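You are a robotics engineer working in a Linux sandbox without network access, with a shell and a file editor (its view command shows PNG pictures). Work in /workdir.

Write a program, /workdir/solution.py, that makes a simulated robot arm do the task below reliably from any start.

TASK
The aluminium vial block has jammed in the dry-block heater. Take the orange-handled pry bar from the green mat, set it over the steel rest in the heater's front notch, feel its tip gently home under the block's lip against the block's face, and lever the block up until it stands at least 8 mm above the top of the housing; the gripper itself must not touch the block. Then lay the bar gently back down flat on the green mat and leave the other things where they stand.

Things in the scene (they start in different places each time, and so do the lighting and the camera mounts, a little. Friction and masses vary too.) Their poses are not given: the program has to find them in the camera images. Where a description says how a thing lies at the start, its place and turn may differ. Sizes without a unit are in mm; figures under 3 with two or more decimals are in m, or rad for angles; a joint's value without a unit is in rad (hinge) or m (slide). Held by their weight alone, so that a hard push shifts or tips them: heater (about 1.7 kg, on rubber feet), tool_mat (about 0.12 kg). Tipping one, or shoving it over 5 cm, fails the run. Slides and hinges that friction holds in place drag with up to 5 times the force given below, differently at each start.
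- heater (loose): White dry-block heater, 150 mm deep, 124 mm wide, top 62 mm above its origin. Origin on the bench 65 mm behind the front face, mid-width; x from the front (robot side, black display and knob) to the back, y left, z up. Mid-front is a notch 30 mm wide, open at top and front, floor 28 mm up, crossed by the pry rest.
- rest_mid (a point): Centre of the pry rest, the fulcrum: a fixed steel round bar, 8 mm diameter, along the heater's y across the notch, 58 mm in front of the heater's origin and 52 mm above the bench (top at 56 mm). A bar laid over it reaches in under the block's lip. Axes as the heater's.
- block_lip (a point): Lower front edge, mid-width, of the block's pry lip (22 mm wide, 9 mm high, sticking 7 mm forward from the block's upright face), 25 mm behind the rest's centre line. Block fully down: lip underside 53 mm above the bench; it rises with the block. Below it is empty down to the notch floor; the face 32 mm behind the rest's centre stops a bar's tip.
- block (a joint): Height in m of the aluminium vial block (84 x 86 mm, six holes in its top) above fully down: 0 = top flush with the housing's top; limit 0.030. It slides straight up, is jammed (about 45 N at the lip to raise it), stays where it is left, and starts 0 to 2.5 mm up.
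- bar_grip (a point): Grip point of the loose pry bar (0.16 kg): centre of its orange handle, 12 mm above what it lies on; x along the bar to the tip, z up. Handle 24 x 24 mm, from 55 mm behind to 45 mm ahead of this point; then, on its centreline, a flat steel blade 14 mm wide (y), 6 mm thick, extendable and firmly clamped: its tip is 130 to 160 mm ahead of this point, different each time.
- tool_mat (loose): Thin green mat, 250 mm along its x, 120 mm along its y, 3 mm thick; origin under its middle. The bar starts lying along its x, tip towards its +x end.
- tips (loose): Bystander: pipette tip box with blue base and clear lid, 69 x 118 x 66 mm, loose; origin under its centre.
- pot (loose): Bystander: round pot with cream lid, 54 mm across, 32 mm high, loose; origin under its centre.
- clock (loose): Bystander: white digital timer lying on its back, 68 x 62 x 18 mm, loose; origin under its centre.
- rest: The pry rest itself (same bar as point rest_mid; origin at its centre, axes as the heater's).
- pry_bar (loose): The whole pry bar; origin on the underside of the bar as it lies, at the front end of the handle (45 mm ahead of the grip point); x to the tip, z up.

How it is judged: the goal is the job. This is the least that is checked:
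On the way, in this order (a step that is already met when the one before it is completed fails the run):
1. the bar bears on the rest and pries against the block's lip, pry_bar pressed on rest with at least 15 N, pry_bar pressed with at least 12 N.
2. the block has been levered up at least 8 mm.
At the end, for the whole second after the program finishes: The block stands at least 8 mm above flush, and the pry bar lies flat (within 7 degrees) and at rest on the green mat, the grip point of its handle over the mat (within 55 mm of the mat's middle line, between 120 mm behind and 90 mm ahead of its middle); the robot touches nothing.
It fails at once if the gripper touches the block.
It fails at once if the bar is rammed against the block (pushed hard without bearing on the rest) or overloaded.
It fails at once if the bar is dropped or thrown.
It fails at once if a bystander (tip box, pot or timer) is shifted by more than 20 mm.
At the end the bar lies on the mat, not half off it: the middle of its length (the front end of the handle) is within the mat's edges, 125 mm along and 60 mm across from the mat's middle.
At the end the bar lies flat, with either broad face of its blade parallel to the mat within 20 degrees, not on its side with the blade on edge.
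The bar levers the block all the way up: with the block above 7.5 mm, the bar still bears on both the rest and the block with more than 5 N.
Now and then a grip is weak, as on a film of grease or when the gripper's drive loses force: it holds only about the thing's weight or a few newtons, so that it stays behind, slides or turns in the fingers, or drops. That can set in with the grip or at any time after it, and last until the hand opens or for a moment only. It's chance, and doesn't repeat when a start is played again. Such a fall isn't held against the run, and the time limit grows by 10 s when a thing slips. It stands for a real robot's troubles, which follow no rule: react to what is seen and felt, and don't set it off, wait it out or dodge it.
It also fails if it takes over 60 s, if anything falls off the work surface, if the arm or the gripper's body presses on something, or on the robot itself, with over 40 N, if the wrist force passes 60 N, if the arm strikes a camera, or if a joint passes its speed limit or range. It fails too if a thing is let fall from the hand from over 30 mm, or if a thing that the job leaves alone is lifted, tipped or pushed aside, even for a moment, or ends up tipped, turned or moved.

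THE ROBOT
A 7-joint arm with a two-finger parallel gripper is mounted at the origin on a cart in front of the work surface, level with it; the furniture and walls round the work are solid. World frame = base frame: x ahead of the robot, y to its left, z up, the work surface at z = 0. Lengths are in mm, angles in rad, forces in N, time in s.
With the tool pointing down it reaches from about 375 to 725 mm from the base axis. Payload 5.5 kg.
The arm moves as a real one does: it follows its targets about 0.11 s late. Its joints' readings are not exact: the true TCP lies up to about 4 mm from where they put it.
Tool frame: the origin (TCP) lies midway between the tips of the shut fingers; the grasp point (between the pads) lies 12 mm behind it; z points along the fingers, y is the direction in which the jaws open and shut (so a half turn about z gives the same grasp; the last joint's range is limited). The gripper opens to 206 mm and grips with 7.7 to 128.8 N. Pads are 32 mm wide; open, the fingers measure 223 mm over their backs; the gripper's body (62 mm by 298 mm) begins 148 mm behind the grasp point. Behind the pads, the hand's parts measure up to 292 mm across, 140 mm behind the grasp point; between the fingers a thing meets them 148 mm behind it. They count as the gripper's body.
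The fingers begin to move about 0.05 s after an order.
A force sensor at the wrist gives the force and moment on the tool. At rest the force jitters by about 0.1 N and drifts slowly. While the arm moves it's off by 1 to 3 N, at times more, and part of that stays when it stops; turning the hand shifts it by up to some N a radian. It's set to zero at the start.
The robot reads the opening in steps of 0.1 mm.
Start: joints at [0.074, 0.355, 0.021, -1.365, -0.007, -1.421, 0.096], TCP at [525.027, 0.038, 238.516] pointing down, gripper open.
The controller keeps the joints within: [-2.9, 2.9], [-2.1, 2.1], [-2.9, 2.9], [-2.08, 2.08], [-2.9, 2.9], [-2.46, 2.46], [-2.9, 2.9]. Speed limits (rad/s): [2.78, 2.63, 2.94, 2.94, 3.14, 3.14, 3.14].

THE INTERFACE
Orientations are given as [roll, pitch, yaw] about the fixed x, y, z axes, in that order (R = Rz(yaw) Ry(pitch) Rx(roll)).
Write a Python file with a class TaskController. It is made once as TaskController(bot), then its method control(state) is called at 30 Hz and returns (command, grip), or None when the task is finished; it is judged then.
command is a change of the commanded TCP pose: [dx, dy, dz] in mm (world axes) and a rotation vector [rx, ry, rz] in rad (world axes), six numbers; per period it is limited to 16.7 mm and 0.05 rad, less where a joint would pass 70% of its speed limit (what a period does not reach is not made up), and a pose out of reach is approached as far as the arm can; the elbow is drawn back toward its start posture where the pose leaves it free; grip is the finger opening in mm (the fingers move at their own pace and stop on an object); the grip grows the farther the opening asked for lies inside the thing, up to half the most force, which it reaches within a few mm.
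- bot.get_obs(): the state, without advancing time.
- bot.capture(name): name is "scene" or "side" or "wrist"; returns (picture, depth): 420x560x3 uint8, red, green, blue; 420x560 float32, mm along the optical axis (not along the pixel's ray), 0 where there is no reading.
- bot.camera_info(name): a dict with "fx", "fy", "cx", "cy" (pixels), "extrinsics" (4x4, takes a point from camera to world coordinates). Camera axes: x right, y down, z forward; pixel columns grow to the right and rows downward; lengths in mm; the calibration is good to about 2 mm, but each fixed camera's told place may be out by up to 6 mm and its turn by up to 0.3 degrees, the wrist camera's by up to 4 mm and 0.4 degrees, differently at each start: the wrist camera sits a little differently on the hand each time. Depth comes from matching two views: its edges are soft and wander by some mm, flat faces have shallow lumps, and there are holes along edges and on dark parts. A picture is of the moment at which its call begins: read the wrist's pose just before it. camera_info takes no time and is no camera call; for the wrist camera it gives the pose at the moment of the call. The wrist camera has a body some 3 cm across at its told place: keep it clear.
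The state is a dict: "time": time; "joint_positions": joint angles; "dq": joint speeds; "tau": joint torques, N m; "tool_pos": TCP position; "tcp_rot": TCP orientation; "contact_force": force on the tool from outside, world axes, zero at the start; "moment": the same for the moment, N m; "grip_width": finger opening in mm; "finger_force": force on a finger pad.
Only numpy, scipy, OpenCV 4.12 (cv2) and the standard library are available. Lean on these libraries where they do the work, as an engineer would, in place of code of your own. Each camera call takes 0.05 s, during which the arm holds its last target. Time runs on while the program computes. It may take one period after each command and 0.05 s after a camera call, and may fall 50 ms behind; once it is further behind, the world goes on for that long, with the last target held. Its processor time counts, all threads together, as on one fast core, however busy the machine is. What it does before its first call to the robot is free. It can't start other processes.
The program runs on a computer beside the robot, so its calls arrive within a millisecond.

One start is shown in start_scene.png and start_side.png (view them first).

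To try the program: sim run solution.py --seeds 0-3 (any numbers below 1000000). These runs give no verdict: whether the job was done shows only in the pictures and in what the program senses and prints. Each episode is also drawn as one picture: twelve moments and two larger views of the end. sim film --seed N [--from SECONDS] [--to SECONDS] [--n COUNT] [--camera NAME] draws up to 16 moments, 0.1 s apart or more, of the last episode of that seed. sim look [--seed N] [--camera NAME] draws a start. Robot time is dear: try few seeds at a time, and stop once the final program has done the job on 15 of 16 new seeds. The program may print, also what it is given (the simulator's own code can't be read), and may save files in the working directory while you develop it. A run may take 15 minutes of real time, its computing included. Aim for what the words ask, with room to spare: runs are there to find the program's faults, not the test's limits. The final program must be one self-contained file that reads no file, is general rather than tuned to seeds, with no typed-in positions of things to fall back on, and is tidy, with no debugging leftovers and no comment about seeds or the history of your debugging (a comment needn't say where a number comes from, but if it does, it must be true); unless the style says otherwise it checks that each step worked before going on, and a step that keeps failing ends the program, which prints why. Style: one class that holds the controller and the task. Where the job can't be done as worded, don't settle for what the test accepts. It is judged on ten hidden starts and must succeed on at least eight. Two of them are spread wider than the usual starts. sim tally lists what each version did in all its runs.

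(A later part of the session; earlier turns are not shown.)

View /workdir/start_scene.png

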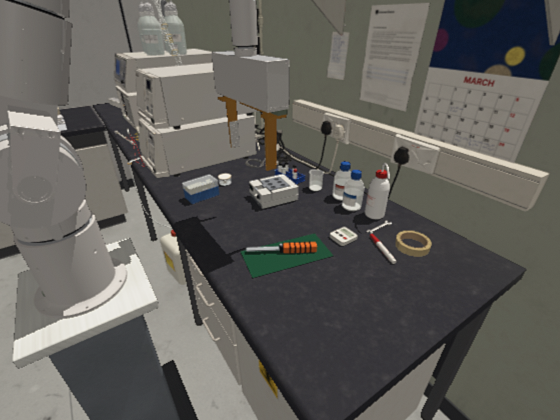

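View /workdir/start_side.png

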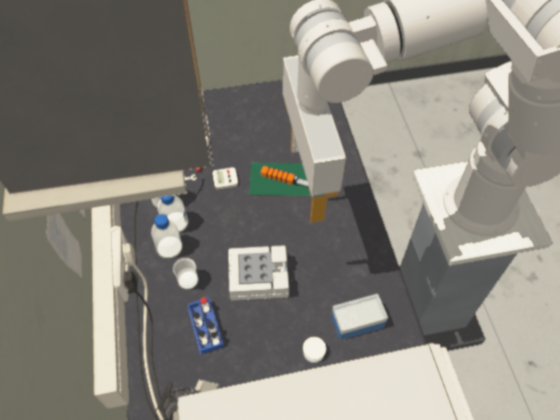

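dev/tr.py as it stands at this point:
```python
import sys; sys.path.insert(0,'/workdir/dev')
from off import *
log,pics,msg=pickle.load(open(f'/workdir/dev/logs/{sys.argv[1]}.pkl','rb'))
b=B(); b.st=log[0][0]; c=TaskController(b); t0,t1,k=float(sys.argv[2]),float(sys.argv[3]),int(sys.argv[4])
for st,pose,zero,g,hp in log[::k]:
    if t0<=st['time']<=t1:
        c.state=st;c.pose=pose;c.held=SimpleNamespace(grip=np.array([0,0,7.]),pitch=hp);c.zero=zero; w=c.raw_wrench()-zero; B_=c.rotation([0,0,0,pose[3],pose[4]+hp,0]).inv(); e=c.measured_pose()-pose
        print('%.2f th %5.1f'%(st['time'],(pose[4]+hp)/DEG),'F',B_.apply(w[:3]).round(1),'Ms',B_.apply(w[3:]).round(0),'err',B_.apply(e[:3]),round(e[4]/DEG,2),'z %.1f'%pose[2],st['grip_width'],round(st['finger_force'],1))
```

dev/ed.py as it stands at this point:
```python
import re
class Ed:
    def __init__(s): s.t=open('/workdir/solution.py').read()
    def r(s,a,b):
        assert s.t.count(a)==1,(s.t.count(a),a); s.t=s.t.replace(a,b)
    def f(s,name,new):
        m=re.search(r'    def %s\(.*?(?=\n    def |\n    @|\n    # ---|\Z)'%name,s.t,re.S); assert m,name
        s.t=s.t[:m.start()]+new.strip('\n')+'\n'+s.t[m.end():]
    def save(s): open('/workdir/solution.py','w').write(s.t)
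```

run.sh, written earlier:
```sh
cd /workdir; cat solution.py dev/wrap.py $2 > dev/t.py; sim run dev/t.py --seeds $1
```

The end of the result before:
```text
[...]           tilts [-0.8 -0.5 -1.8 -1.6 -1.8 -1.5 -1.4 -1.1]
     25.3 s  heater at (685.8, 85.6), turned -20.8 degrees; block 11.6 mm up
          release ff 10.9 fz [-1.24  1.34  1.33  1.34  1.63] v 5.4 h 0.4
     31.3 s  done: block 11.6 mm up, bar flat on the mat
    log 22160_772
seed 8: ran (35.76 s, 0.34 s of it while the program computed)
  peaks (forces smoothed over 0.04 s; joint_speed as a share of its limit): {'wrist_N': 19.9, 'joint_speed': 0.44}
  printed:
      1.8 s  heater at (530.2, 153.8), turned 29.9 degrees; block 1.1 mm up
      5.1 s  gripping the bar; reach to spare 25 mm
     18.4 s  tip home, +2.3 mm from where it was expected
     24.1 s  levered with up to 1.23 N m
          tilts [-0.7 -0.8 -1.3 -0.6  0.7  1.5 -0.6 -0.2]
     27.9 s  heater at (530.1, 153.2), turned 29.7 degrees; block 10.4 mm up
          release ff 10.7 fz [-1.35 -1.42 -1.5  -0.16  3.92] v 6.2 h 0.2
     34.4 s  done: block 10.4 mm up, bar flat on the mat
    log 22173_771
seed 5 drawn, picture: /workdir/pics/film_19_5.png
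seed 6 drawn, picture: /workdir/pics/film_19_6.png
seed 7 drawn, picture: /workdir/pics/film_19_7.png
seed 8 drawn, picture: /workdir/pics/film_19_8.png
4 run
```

```bash
cd /workdir; python3 dev/tr.py 22161_769 15 21.2 5; echo; python3 dev/tr.py 22173_771 19.5 26.5 4
```

```text
15.12 th  31.0 F [ 1.   1.2 -0. ] Ms [ 42. -16.  30.] err [-0.98  0.02 -0.89] 0.22 z 133.4 23.647000000000002 64.4
15.29 th  31.0 F [0.2 1.  0. ] Ms [45. 18. 23.] err [-1.28 -0.05 -0.11] 0.13 z 133.4 23.647000000000002 64.4
15.46 th  31.0 F [0.3 1.1 0.3] Ms [37. 16. 28.] err [-0.07 -0.22  0.96] -0.1 z 133.4 23.647000000000002 64.4
15.62 th  31.0 F [-0.1 -0.  -0.1] Ms [4. 4. 1.] err [-0.4  -0.16  1.3 ] -0.06 z 132.0 23.647000000000002 64.4
15.79 th  31.0 F [-0.1 -0.2  0.1] Ms [ 5. -7. -4.] err [-0.41 -0.14  1.08] -0.03 z 130.7 23.647000000000002 64.4
15.96 th  31.0 F [-0.1 -0.1 -0.2] Ms [  4. -10.  -4.] err [-0.32 -0.14  1.14] -0.05 z 129.4 23.647000000000002 64.4
16.12 th  31.0 F [-0.4 -0.   0. ] Ms [  6.  -1. -13.] err [-0.3  -0.15  1.19] -0.06 z 128.0 23.647000000000002 64.4
16.29 th  31.0 F [-0.2 -0.4 -0.2] Ms [  4. -11.  -9.] err [-0.3  -0.15  1.19] -0.06 z 126.7 23.647000000000002 64.4
16.51 th  30.9 F [-1.1  0.2  3. ] Ms [73. 19.  8.] err [-0.45 -0.08 -0.28] -0.0 z 126.5 23.647000000000002 64.4
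16.68 th  30.9 F [ 0.2 -0.   0.3] Ms [11.  5.  1.] err [ 0.08 -0.05  0.47] -0.23 z 125.5 23.647000000000002 64.4
16.84 th  30.9 F [-0.2 -0.   0.9] Ms [  8. -13.  -2.] err [ 1.11 -0.15  0.17] -0.32 z 124.2 23.647000000000002 64.4
17.01 th  30.9 F [-1.  -0.4  1.8] Ms [  2.  21. -11.] err [ 0.07 -0.12  0.19] -0.18 z 123.1 23.647000000000002 64.4
17.18 th  30.9 F [-0.6 -0.   1.7] Ms [13.  9. -9.] err [-0.47 -0.13  0.47] -0.13 z 122.0 23.647000000000002 64.4
17.34 th  30.9 F [-0.7  0.3  1.9] Ms [13. 21.  0.] err [-0.78 -0.15  0.53] -0.09 z 121.0 23.647000000000002 64.4
17.51 th  30.9 F [-0.2  0.   2.7] Ms [  6.   3. -11.] err [-0.06 -0.13  0.5 ] -0.08 z 120.5 23.647000000000002 64.4
17.68 th  30.9 F [-0.8  0.1  2.2] Ms [27. 27. -3.] err [-0.44 -0.17  0.53] -0.05 z 120.1 23.647000000000002 64.4
17.84 th  30.9 F [-0.7  0.   2.4] Ms [10. 20. -7.] err [-0.39 -0.17  0.59] -0.06 z 119.7 23.647000000000002 64.4
18.01 th  30.9 F [-0.7 -0.1  2.6] Ms [ 11.  22. -10.] err [-0.36 -0.16  0.56] -0.06 z 119.2 23.647000000000002 64.4
18.18 th  30.9 F [-0.8 -0.3  2.7] Ms [ 5. 29. -7.] err [-0.38 -0.16  0.54] -0.06 z 118.8 23.647000000000002 64.4
18.34 th  30.9 F [-1.  -0.1  2.5] Ms [10. 36. -4.] err [-0.37 -0.16  0.54] -0.06 z 118.4 23.647000000000002 64.4
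18.51 th  30.9 F [-0.9  0.1  3. ] Ms [  8.  45. -10.] err [-0.38 -0.15  0.53] -0.06 z 118.0 23.647000000000002 64.4
18.68 th  30.9 F [-0.9 -0.2  2.8] Ms [ 5. 43. -8.] err [-0.37 -0.15  0.53] -0.06 z 117.6 23.647000000000002 64.4
18.84 th  30.9 F [-0.9  0.1  2.8] Ms [ 17.  35. -11.] err [-0.38 -0.15  0.52] -0.06 z 117.2 23.647000000000002 64.4
19.01 th  30.9 F [-1.1  0.2  2.7] Ms [ 5. 44. -2.] err [-0.36 -0.15  0.53] -0.06 z 116.8 23.647000000000002 64.4
19.18 th  30.9 F [-0.9  0.2  2.6] Ms [12. 47. -2.] err [-0.39 -0.15  0.53] -0.06 z 116.4 23.647000000000002 64.4
19.34 th  30.9 F [-0.5 -0.1  2.7] Ms [11. 49. -3.] err [-0.37 -0.15  0.54] -0.06 z 115.9 23.647000000000002 64.4
19.51 th  30.9 F [-0.8  0.   2.7] Ms [ 8. 58. -5.] err [-0.38 -0.15  0.52] -0.06 z 115.5 23.647000000000002 64.4
19.68 th  30.9 F [-0.7 -0.1  2.9] Ms [ 4. 52.  1.] err [-0.37 -0.15  0.52] -0.06 z 115.1 23.647000000000002 64.4
19.84 th  30.9 F [-0.8 -0.1  2.6] Ms [  8. 144.  -0.] err [-0.38 -0.16  0.53] -0.06 z 114.7 23.647000000000002 64.4
20.06 th  30.9 F [-1.4  0.1  2.9] Ms [ -8. 270. -16.] err [ 0.44 -0.14  0.56] -0.0 z 115.0 23.647000000000002 64.4
20.23 th  30.9 F [0.2 0.  3.1] Ms [   2. -227.   -3.] err [ 1.24 -0.12  0.3 ] 0.01 z 115.8 23.647000000000002 64.4
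20.39 th  30.6 F [0.5 0.2 6.3] Ms [ -26. -484.   -3.] err [ 0.01 -0.08  0.34] 0.52 z 115.5 23.647000000000002 64.4
20.56 th  29.3 F [-0.5 -0.4  6.8] Ms [ -62. -154.   -6.] err [0.25 0.05 0.96] 1.01 z 113.5 23.647000000000002 64.4
20.73 th  27.5 F [0.  0.2 1.9] Ms [  18. -148.   -3.] err [-0.13 -0.02  2.16] 1.13 z 110.5 23.647000000000002 64.4
20.89 th  25.5 F [-0.5  0.   0.4] Ms [ 7. -0.  4.] err [-1.07 -0.11  3.04] 1.24 z 106.6 23.647000000000002 64.4
21.11 th  23.4 F [ 0.5 -0.8  0.3] Ms [-8. -6. -4.] err [ 0.24 -0.08  3.27] 1.14 z 102.4 23.647000000000002 64.4

19.52 th  23.4 F [ 1.5 -0.2  0.2] Ms [  2. -69.  -4.] err [ 0.22 -0.09  2.95] 1.19 z 102.6 23.647000000000002 64.4
19.66 th  21.7 F [-0.7  0.4  1.1] Ms [ 15. 131.   7.] err [ 0.63 -0.06  2.7 ] 1.28 z 99.3 23.647000000000002 64.4
19.79 th  20.2 F [-0.8 -0.3  0. ] Ms [  5. -27.  -1.] err [-0.17 -0.12  2.49] 1.13 z 96.4 23.647000000000002 64.4
19.93 th  18.9 F [-0.3 -0.3  0.2] Ms [-1.  2.  3.] err [-0.34 -0.15  2.52] 0.96 z 93.8 23.647000000000002 64.4
20.11 th  17.7 F [-1.6 -0.5  0. ] Ms [-18. 259.   5.] err [-0.65 -0.26  2.36] 0.75 z 91.3 23.647000000000002 64.4
20.24 th  16.6 F [-2.7 -0.5  1.7] Ms [ 12. 883. -22.] err [ 0.88 -0.15  2.12] 0.81 z 89.0 23.647000000000002 64.4
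20.38 th  15.5 F [ 2.3 -0.5  3.1] Ms [  96. -643.   18.] err [ 0.93 -0.22  1.73] 0.68 z 86.9 23.647000000000002 64.4
20.51 th  14.4 F [ 4.  -0.   0.9] Ms [ -42. -781.    1.] err [ 1.17 -0.18  2.25] 0.61 z 84.8 23.647000000000002 64.4
20.69 th  13.4 F [5.7 0.2 0.5] Ms [  112. -1039.    10.] err [ 0.04 -0.19  1.48] 0.22 z 82.7 23.647000000000002 64.4
20.82 th  12.8 F [-0.8 -0.5  4.3] Ms [  24. 1100.  -10.] err [-0.59 -0.21  1.98] 0.39 z 81.0 23.647000000000002 64.4
20.96 th  12.2 F [-4.9  0.5  7.8] Ms [ 261. 2187.    4.] err [-1.22 -0.31  1.7 ] 0.54 z 79.6 23.647000000000002 64.4
21.09 th  11.4 F [-7.1  0.8  9.5] Ms [ 235. 2893.    9.] err [-1.45 -0.38  1.81] 0.76 z 78.0 23.647000000000002 64.4
21.23 th  10.5 F [-6.8  0.1  9.5] Ms [ 206. 2854.   19.] err [-1.5  -0.42  1.99] 0.86 z 76.3 23.647000000000002 64.4
21.41 th   9.5 F [-6.8  0.   7.7] Ms [  99. 2886.   16.] err [-2.13 -0.39  2.17] 0.8 z 74.2 23.647000000000002 64.4
21.54 th   8.5 F [-6.5  0.5 10.7] Ms [ 110. 2758.    5.] err [-1.07 -0.47  2.22] 0.89 z 72.1 23.647000000000002 64.4
21.68 th   7.4 F [-6.8  0.4  9.8] Ms [ 139. 2851.    5.] err [-1.74 -0.47  2.23] 0.95 z 70.0 23.647000000000002 64.4
21.81 th   6.3 F [-6.5 -0.   8.9] Ms [  80. 2829.    8.] err [-1.92 -0.46  2.32] 0.97 z 67.9 23.647000000000002 64.4
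21.99 th   5.3 F [-4.9  0.   7.3] Ms [ 116. 2077.   19.] err [-2.15 -0.48  1.73] 0.64 z 65.8 23.647000000000002 64.4
22.12 th   4.2 F [-7.4 -0.6  9.4] Ms [ -39. 3012.    6.] err [-1.72 -0.47  2.44] 0.94 z 63.6 23.647000000000002 64.4
22.26 th   3.2 F [-6.2  0.2 10.1] Ms [  52. 2598.    3.] err [-1.29 -0.53  2.2 ] 0.93 z 61.5 23.647000000000002 64.4
22.39 th   2.1 F [-6.2 -0.3  9.2] Ms [   0. 2700.    3.] err [-1.91 -0.49  2.32] 0.97 z 59.4 23.647000000000002 64.4
22.52 th   1.0 F [-6.   0.1  9.1] Ms [ -26. 2711.   -0.] err [-1.88 -0.49  2.41] 0.96 z 57.2 23.647000000000002 64.4
22.71 th  -0.0 F [-6.6 -0.5  8.6] Ms [ -87. 2790.   -7.] err [-2.38 -0.45  2.36] 0.86 z 54.9 23.647000000000002 64.4
22.84 th  -1.1 F [-6.4 -0.7 10.6] Ms [ -23. 2656.   -8.] err [-1.16 -0.53  2.26] 0.92 z 52.8 23.647000000000002 64.4
22.98 th  -2.2 F [-6.4 -0.1 10.2] Ms [  -7. 2776.   -2.] err [-1.91 -0.5   2.28] 0.97 z 50.7 23.647000000000002 64.4
23.11 th  -3.2 F [-6.3 -0.4 10.2] Ms [ -69. 2614.  -10.] err [-1.98 -0.48  2.37] 0.97 z 48.6 23.647000000000002 64.4
23.29 th  -4.3 F [-3.8 -0.2  8.3] Ms [ -29. 1859.   -0.] err [-2.13 -0.47  1.73] 0.63 z 46.5 23.647000000000002 64.4
23.43 th  -5.4 F [-5.8 -0.4 10.2] Ms [-146. 2634.  -28.] err [-1.61 -0.46  2.37] 0.93 z 44.4 23.647000000000002 64.4
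23.56 th  -6.4 F [-5.6 -0.7 10.8] Ms [ -65. 2481.  -13.] err [-1.41 -0.5   2.24] 0.93 z 42.3 23.647000000000002 64.4
23.69 th  -7.5 F [-6.  -0.4 10.1] Ms [-120. 2622.   -8.] err [-2.07 -0.43  2.35] 0.98 z 40.2 23.647000000000002 64.4
23.82 th  -8.6 F [-5.6 -1.4  9.7] Ms [-106. 2636.  -18.] err [-2.11 -0.42  2.44] 0.98 z 38.0 23.647000000000002 64.4
24.01 th  -9.1 F [-5.3 -1.2  9.2] Ms [-165. 2153.  -11.] err [-2.67 -0.36  1.32] 0.37 z 36.9 23.647000000000002 64.4
24.19 th  -9.0 F [-5.7 -0.9  8.9] Ms [-167. 2518.  -14.] err [-0.85 -0.35  0.82] 0.07 z 36.9 23.647000000000002 64.4
24.32 th  -8.5 F [-3.9 -0.1  7.6] Ms [  23. 1849.  -11.] err [-0.36 -0.46 -0.06] -0.44 z 37.7 23.647000000000002 64.4
24.46 th  -7.8 F [ 1.1 -4.   0.2] Ms [-934.  325.  -65.] err [ 0.04  0.07 -0.02] -0.9 z 38.9 23.647000000000002 64.4
24.59 th  -7.1 F [-0.6 -1.3  1.4] Ms [-297.  998.   67.] err [1.01 0.38 0.7 ] -0.96 z 39.9 23.647000000000002 64.4
24.73 th  -6.3 F [1.3 5.3 6.3] Ms [1668.   22.  241.] err [ 0.99 -0.66 -0.11] -0.83 z 41.2 23.647000000000002 64.5
24.86 th  -5.5 F [2.7 3.2 9.6] Ms [ 989. -554.  208.] err [ 1.1  -0.9  -1.01] -0.81 z 43.2 23.647000000000002 64.4
24.99 th  -4.7 F [5.  2.4 6.5] Ms [ 720. -893.  178.] err [ 1.46 -0.98 -0.91] -0.89 z 45.1 23.647000000000002 64.4
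25.12 th  -3.9 F [3.5 1.5 3.5] Ms [ 576. -824.  149.] err [ 1.19 -0.99 -0.55] -0.87 z 46.7 23.647000000000002 64.4
25.31 th  -2.9 F [ 4.3 -1.6  5.3] Ms [ -369. -1232.   -48.] err [ 1.64 -0.66 -1.22] -0.79 z 48.9 23.647000000000002 64.4
25.44 th  -1.8 F [ 0.3 -0.7  2.6] Ms [ -33. -224.    1.] err [ 1.66  0.02 -1.23] -0.81 z 51.3 23.647000000000002 64.4
25.57 th  -0.8 F [ 0.1 -0.4  2.2] Ms [  -4. -295.    9.] err [ 2.88  0.38 -1.27] -0.8 z 53.5 23.647000000000002 64.4
25.71 th  -0.7 F [-0.7 -0.3  2.6] Ms [ -13. -182.    5.] err [ 4.69  0.32 -0.13] -0.16 z 53.7 23.647000000000002 64.4
25.84 th  -0.7 F [ 1.7 -0.7  7.1] Ms [ -42. -834.    4.] err [ 5.17  0.99 -0.88] 0.13 z 53.8 23.647000000000002 64.4
25.98 th  -0.7 F [ 0.2 -0.   7.9] Ms [  22. -710.    2.] err [-1.22  1.83 -1.46] 0.48 z 54.9 23.647000000000002 64.4
26.11 th  -0.7 F [ 0.4 -0.   0.1] Ms [  15. -219.   22.] err [-1.98  1.34 -8.34] 0.36 z 63.3 23.647000000000002 64.4
26.24 th  -0.7 F [-1.9  0.2 -2.4] Ms [18. 55. -6.] err [ -4.26   0.94 -12.67] 0.52 z 77.3 23.647000000000002 64.4
26.38 th  -0.7 F [-0.4 -0.7  0.2] Ms [-21. -29.  11.] err [-0.19 -0.42 -7.14] -0.01 z 87.9 23.647000000000002 64.4
```

```bash
cd /workdir; python3 - <<'E'
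import sys; sys.path.insert(0,'/workdir/dev')
from ed import Ed
e=Ed()
e.r("SAFE_COUPLE = 850.0 ","SAFE_COUPLE = 770.0 ")
e.r("FOOT_FRICTION = 0.31","FOOT_FRICTION = 0.33")
e.r("reach < home - 6.5","reach < home - 8")
e.r("blade[1] > home + 9","blade[1] > home + 11")
e.r("blade[1] > home - 10","blade[1] > home - 11")
e.r("(12 if blade[1] < home - 7 else 5)","(12 if blade[1] < home - 7 else 5.5)")
e.r("""        return np.arctan(np.polyfit(x[top], z[top], 1)[0])""","""        line = np.polyfit(x[top], z[top], 1)
        top &= abs(z - np.polyval(line, x)) < 1
        return np.arctan(np.polyfit(x[top], z[top], 1)[0])""")
e.save()
E
cat > dev/inj.py <<'E'

_B3=TaskController
class TaskController(_B3):
    _on=False;_done=False;_k=0;_ph=''
    def lever(s):
        s._ph='lever'; r=yield from super().lever(); s._ph='after'; return r
    def carry(s,g):
        s._ph='carry'; s._k=0; r=yield from super().carry(g); s._ph=''; return r
    def control(s,st):
        if s._on and MODE=='A': st=dict(st); st['finger_force']=64.
        r=super().control(st)
        if r is None: return r
        c,g=r; s._k+=1
        if not s._done and s.held is not None:
            if MODE=='A' and s._ph=='lever' and s.pose[4]+s.held.pitch<AT*DEG: s._on=s._done=True; s._k=0; print('INJECT',st['time'])
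            if MODE in 'BC' and s._ph=='carry' and s._k>AT: s._on=s._done=True; s._k=0; print('INJECT',st['time'])
        if s._on:
            if MODE=='A':
                if g>30: s._on=False
                else: g=23.99
            if MODE=='B':
                g=35; s._on=s._k<10
            if MODE=='C':
                g=24.05; s._on=s._k<N
        return c,g
E
(cat dev/tilt.py dev/inj.py; echo "MODE='A';AT=12") > dev/iA.py; (cat dev/tilt.py dev/inj.py; echo "MODE='B';AT=60") > dev/iB.py;  bash dev/run.sh 9 dev/iA.py; bash dev/run.sh 10 dev/iB.py
```

```text
seed 9: ran (38.93 s, 0.33 s of it while the program computed)
  peaks (forces smoothed over 0.04 s; joint_speed as a share of its limit): {'wrist_N': 13.08, 'joint_speed': 0.49}
  printed:
      1.8 s  heater at (561.3, -92.1), turned -20.3 degrees; block 1.4 mm up
      5.1 s  gripping the bar; reach to spare 25 mm
     18.0 s  tip home, +1.6 mm from where it was expected
    INJECT 20.775
     21.5 s  weak grip (2 N): the bar turned 5 degrees and slid 11 mm
          tilts [-0.6 -1.1 -0.7 -1.2]
     21.6 s  weak grip (1 N): the bar turned 1 degrees and slid 2 mm
     23.5 s  took a fresh grip
     27.7 s  levered with up to 1.46 N m
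          tilts [-1.  -1.3 -1.  -0.8 -0.9 -1.1]
     31.3 s  heater at (560.9, -92.4), turned -20.5 degrees; block 11.3 mm up
          release ff 10.4 fz [-1.75 -1.9  -1.44  0.74  8.67] v 5.8 h 1.7
     37.6 s  done: block 11.3 mm up, bar flat on the mat
    log 22251_882
seed 9 drawn, picture: /workdir/pics/film_20_9.png
1 run
seed 10: ran (42.13 s, 0.33 s of it while the program computed)
  peaks (forces smoothed over 0.04 s; joint_speed as a share of its limit): {'wrist_N': 14.88, 'joint_speed': 0.49}
  printed:
      1.8 s  heater at (657.9, -40.2), turned -8.2 degrees; block 1.7 mm up
      5.1 s  gripping the bar; reach to spare 25 mm
    INJECT 10.6667
     11.0 s  weak grip (0 N): the bar turned 28 degrees and slid 92 mm
     11.2 s  the bar is out of the hand
     13.4 s  gripping the bar; reach to spare 25 mm
     25.3 s  tip home, +0.7 mm from where it was expected
     31.1 s  levered with up to 1.41 N m
          tilts [-0.7 -0.9 -1.2 -1.5 -1.4 -1.4 -1.3 -1.2]
     34.3 s  heater at (656.6, -40.5), turned -8.1 degrees; block 11.6 mm up
          release ff 10.6 fz [-1.39 -1.12 -1.4  -1.37  1.54] v 5.5 h 0.7
     40.8 s  done: block 11.6 mm up, bar flat on the mat
    log 22286_904
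seed 10 drawn, picture: /workdir/pics/film_21_10.png
1 run
```

```bash
cd /workdir; sim film --seed 9 --from 20.6 --to 25 --n 12 --camera wrist; sim film --seed 10 --from 10.4 --to 18 --n 12 --camera side; python3 dev/tr.py 22251_882 20.6 25 3
```

View /workdir/pics/film_21_10.png

```text
picture: /workdir/pics/part_3_9.png
picture: /workdir/pics/part_4_10.png
20.68 th  12.5 F [-4.2 -0.3 10.1] Ms [-121. 1960.  -73.] err [-1.41 -0.06  1.2 ] 0.38 z 82.3 23.647000000000002 64.4
20.77 th  12.1 F [-6.5 -0.7 10.8] Ms [-152. 2754.  -79.] err [-1.57 -0.03  1.41] 0.5 z 81.5 23.647000000000002 64.4
20.88 th  11.6 F [-7.7 -0.6 12. ] Ms [-187. 3047.  -83.] err [-1.61  0.01  1.65] 0.67 z 80.5 23.647000000000002 64.0
21.02 th  11.0 F [-1.3 -0.4  4.2] Ms [-38. 773. -28.] err [-0.85  0.1   1.42] 0.46 z 79.3 23.968 64.0
21.12 th  10.5 F [-2.2 -0.5  4.7] Ms [-107.  939.  -22.] err [0.   0.18 1.56] 0.49 z 78.2 24.075 64.0
21.23 th   9.8 F [-0.7 -0.4  4.2] Ms [-86. 506. -13.] err [0.31 0.24 1.51] 0.57 z 76.9 24.075 64.0
21.32 th   9.2 F [ 0.2 -0.6  3.8] Ms [-15. 229. -22.] err [0.48 0.14 1.53] 0.56 z 75.6 23.968 64.0
21.43 th   8.5 F [-0.3 -0.5  4.6] Ms [-24. 216. -28.] err [0.48 0.11 1.71] 0.59 z 74.3 23.968 64.0
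21.52 th   7.7 F [-0.2 -0.3  4.7] Ms [-55. 226. -27.] err [0.52 0.14 1.8 ] 0.63 z 73.0 24.075 64.0
21.73 th  23.6 F [-1.7 -0.1  1.5] Ms [ -9. 245.  -4.] err [-0.8  -0.05  0.47] -0.03 z 73.4 24.930999999999997 0.0
21.82 th  23.6 F [-0.9 -0.1  1.9] Ms [  4. 154.   1.] err [-0.86  0.11  0.47] -0.02 z 73.4 37.343 0.0
21.93 th  23.6 F [-1.   0.2  1.8] Ms [ 10. 159.  -6.] err [-0.89  0.16  0.46] -0.02 z 73.4 39.696999999999996 0.0
22.02 th  23.6 F [-0.9 -0.1  2. ] Ms [ -0. 165.  -9.] err [-0.9  -0.19  0.5 ] -0.02 z 73.4 39.911 0.0
22.18 th  23.6 F [-1.1 -0.2  1.8] Ms [ -6. 169.  -6.] err [-0.63 -0.48  0.7 ] -0.08 z 73.4 40.018 0.0
22.27 th  23.9 F [-1.9 -0.1  1.8] Ms [  7. 199.   5.] err [ 0.44 -0.06  0.75] -0.47 z 74.1 40.018 0.0
22.38 th  24.8 F [-0.7  0.2  1.9] Ms [23. 69. -5.] err [ 2.66  0.53 -0.  ] -1.36 z 75.9 40.018 0.0
22.48 th  26.2 F [-1.8 -0.5  1.9] Ms [-46. 283.  -4.] err [ 0.82  0.01 -1.23] -1.67 z 78.8 40.018 0.0
22.57 th  27.8 F [-1.   0.2  1.7] Ms [  2. 189.   5.] err [ 1.41  1.3  -1.77] -1.83 z 82.1 40.018 0.0
22.68 th  29.3 F [-0.6 -0.1  1.1] Ms [ 20. 177.   1.] err [ 2.45  2.76 -1.74] -1.81 z 85.2 40.018 0.0
22.77 th  30.4 F [-1.3 -0.2  1.9] Ms [ 10. 197.   5.] err [ 2.68  3.7  -1.2 ] -1.43 z 87.5 40.018 0.0
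22.88 th  30.9 F [-0.6 -0.1  1.8] Ms [ 33. 163.  -3.] err [ 2.94  3.77 -0.16] -0.83 z 88.5 40.018 0.0
22.98 th  31.0 F [-0.2  0.7  1.1] Ms [ -4. 159.  12.] err [2.28 2.52 0.3 ] -0.33 z 88.6 40.018 0.0
23.07 th  31.0 F [-1.4 -0.3  2. ] Ms [-14. 227.  -0.] err [1.11 1.55 0.32] -0.13 z 88.6 40.018 0.0
23.18 th  31.0 F [-1.4 -0.4  1.5] Ms [ -3. 213.  -6.] err [0.98 0.98 0.39] -0.11 z 88.6 40.018 0.0
23.27 th  31.0 F [-0.8  0.   1.3] Ms [ -7. 190.  -9.] err [0.96 0.75 0.42] -0.09 z 88.6 40.018 0.0
23.38 th  31.0 F [-0.7  0.   1.5] Ms [ -4. 168.  -6.] err [0.94 0.62 0.42] -0.08 z 88.6 27.927 0.0
23.48 th  31.0 F [2.8 0.6 3. ] Ms [ 147. -957.   32.] err [0.81 0.28 0.26] -0.06 z 88.6 23.647000000000002 64.4
23.62 th  15.1 F [5.8 0.7 2.8] Ms [  188. -1516.    25.] err [0.83 0.17 0.17] 0.07 z 88.4 23.647000000000002 64.4
23.73 th  14.7 F [7.4 1.2 2.5] Ms [  278. -2086.    58.] err [-0.09 -0.21  1.05] 0.5 z 87.7 23.647000000000002 64.4
23.82 th  14.1 F [6.5 0.5 2.9] Ms [  160. -1730.    44.] err [-0.61 -0.28  1.54] 0.77 z 86.6 23.647000000000002 64.4
23.93 th  13.6 F [6.5 2.2 4.1] Ms [  474. -1643.    62.] err [-0.96 -0.36  1.51] 0.84 z 85.4 23.647000000000002 64.4
24.02 th  13.1 F [6.  4.2 4.2] Ms [ 1292. -1396.   177.] err [-1.42 -1.06  1.44] 0.75 z 84.5 23.647000000000002 64.4
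24.12 th  12.8 F [3.3 4.4 4. ] Ms [1362. -652.  209.] err [-1.81 -1.48  1.53] 0.69 z 83.7 23.647000000000002 64.4
24.27 th  12.5 F [2.2 4.4 5.4] Ms [1215. -112.  185.] err [-2.26 -1.69  1.29] 0.61 z 83.0 23.647000000000002 64.4
24.38 th  12.2 F [-4.8  3.9  6.8] Ms [1141. 2016.  197.] err [-2.46 -1.91  1.39] 0.72 z 82.3 23.647000000000002 64.4
24.48 th  11.7 F [-6.4  5.3  8.5] Ms [1554. 2528.  225.] err [-2.35 -2.41  1.51] 0.89 z 81.5 23.647000000000002 64.5
24.57 th  11.1 F [-5.6  3.7  9.3] Ms [1030. 2500.  170.] err [-2.32 -2.39  1.72] 1.04 z 80.4 23.647000000000002 64.4
24.68 th  10.4 F [-5.4  2.8 10.1] Ms [ 900. 2383.  158.] err [-2.46 -2.51  1.95] 1.12 z 79.1 23.647000000000002 64.4
24.77 th   9.7 F [-5.4  3.1  9.6] Ms [ 805. 2370.  147.] err [-2.66 -2.62  2.12] 1.15 z 77.7 23.647000000000002 64.4
24.93 th   9.0 F [-4.3  2.8  7.6] Ms [ 859. 1942.  160.] err [-3.28 -2.82  1.9 ] 0.96 z 76.3 23.647000000000002 64.4
```

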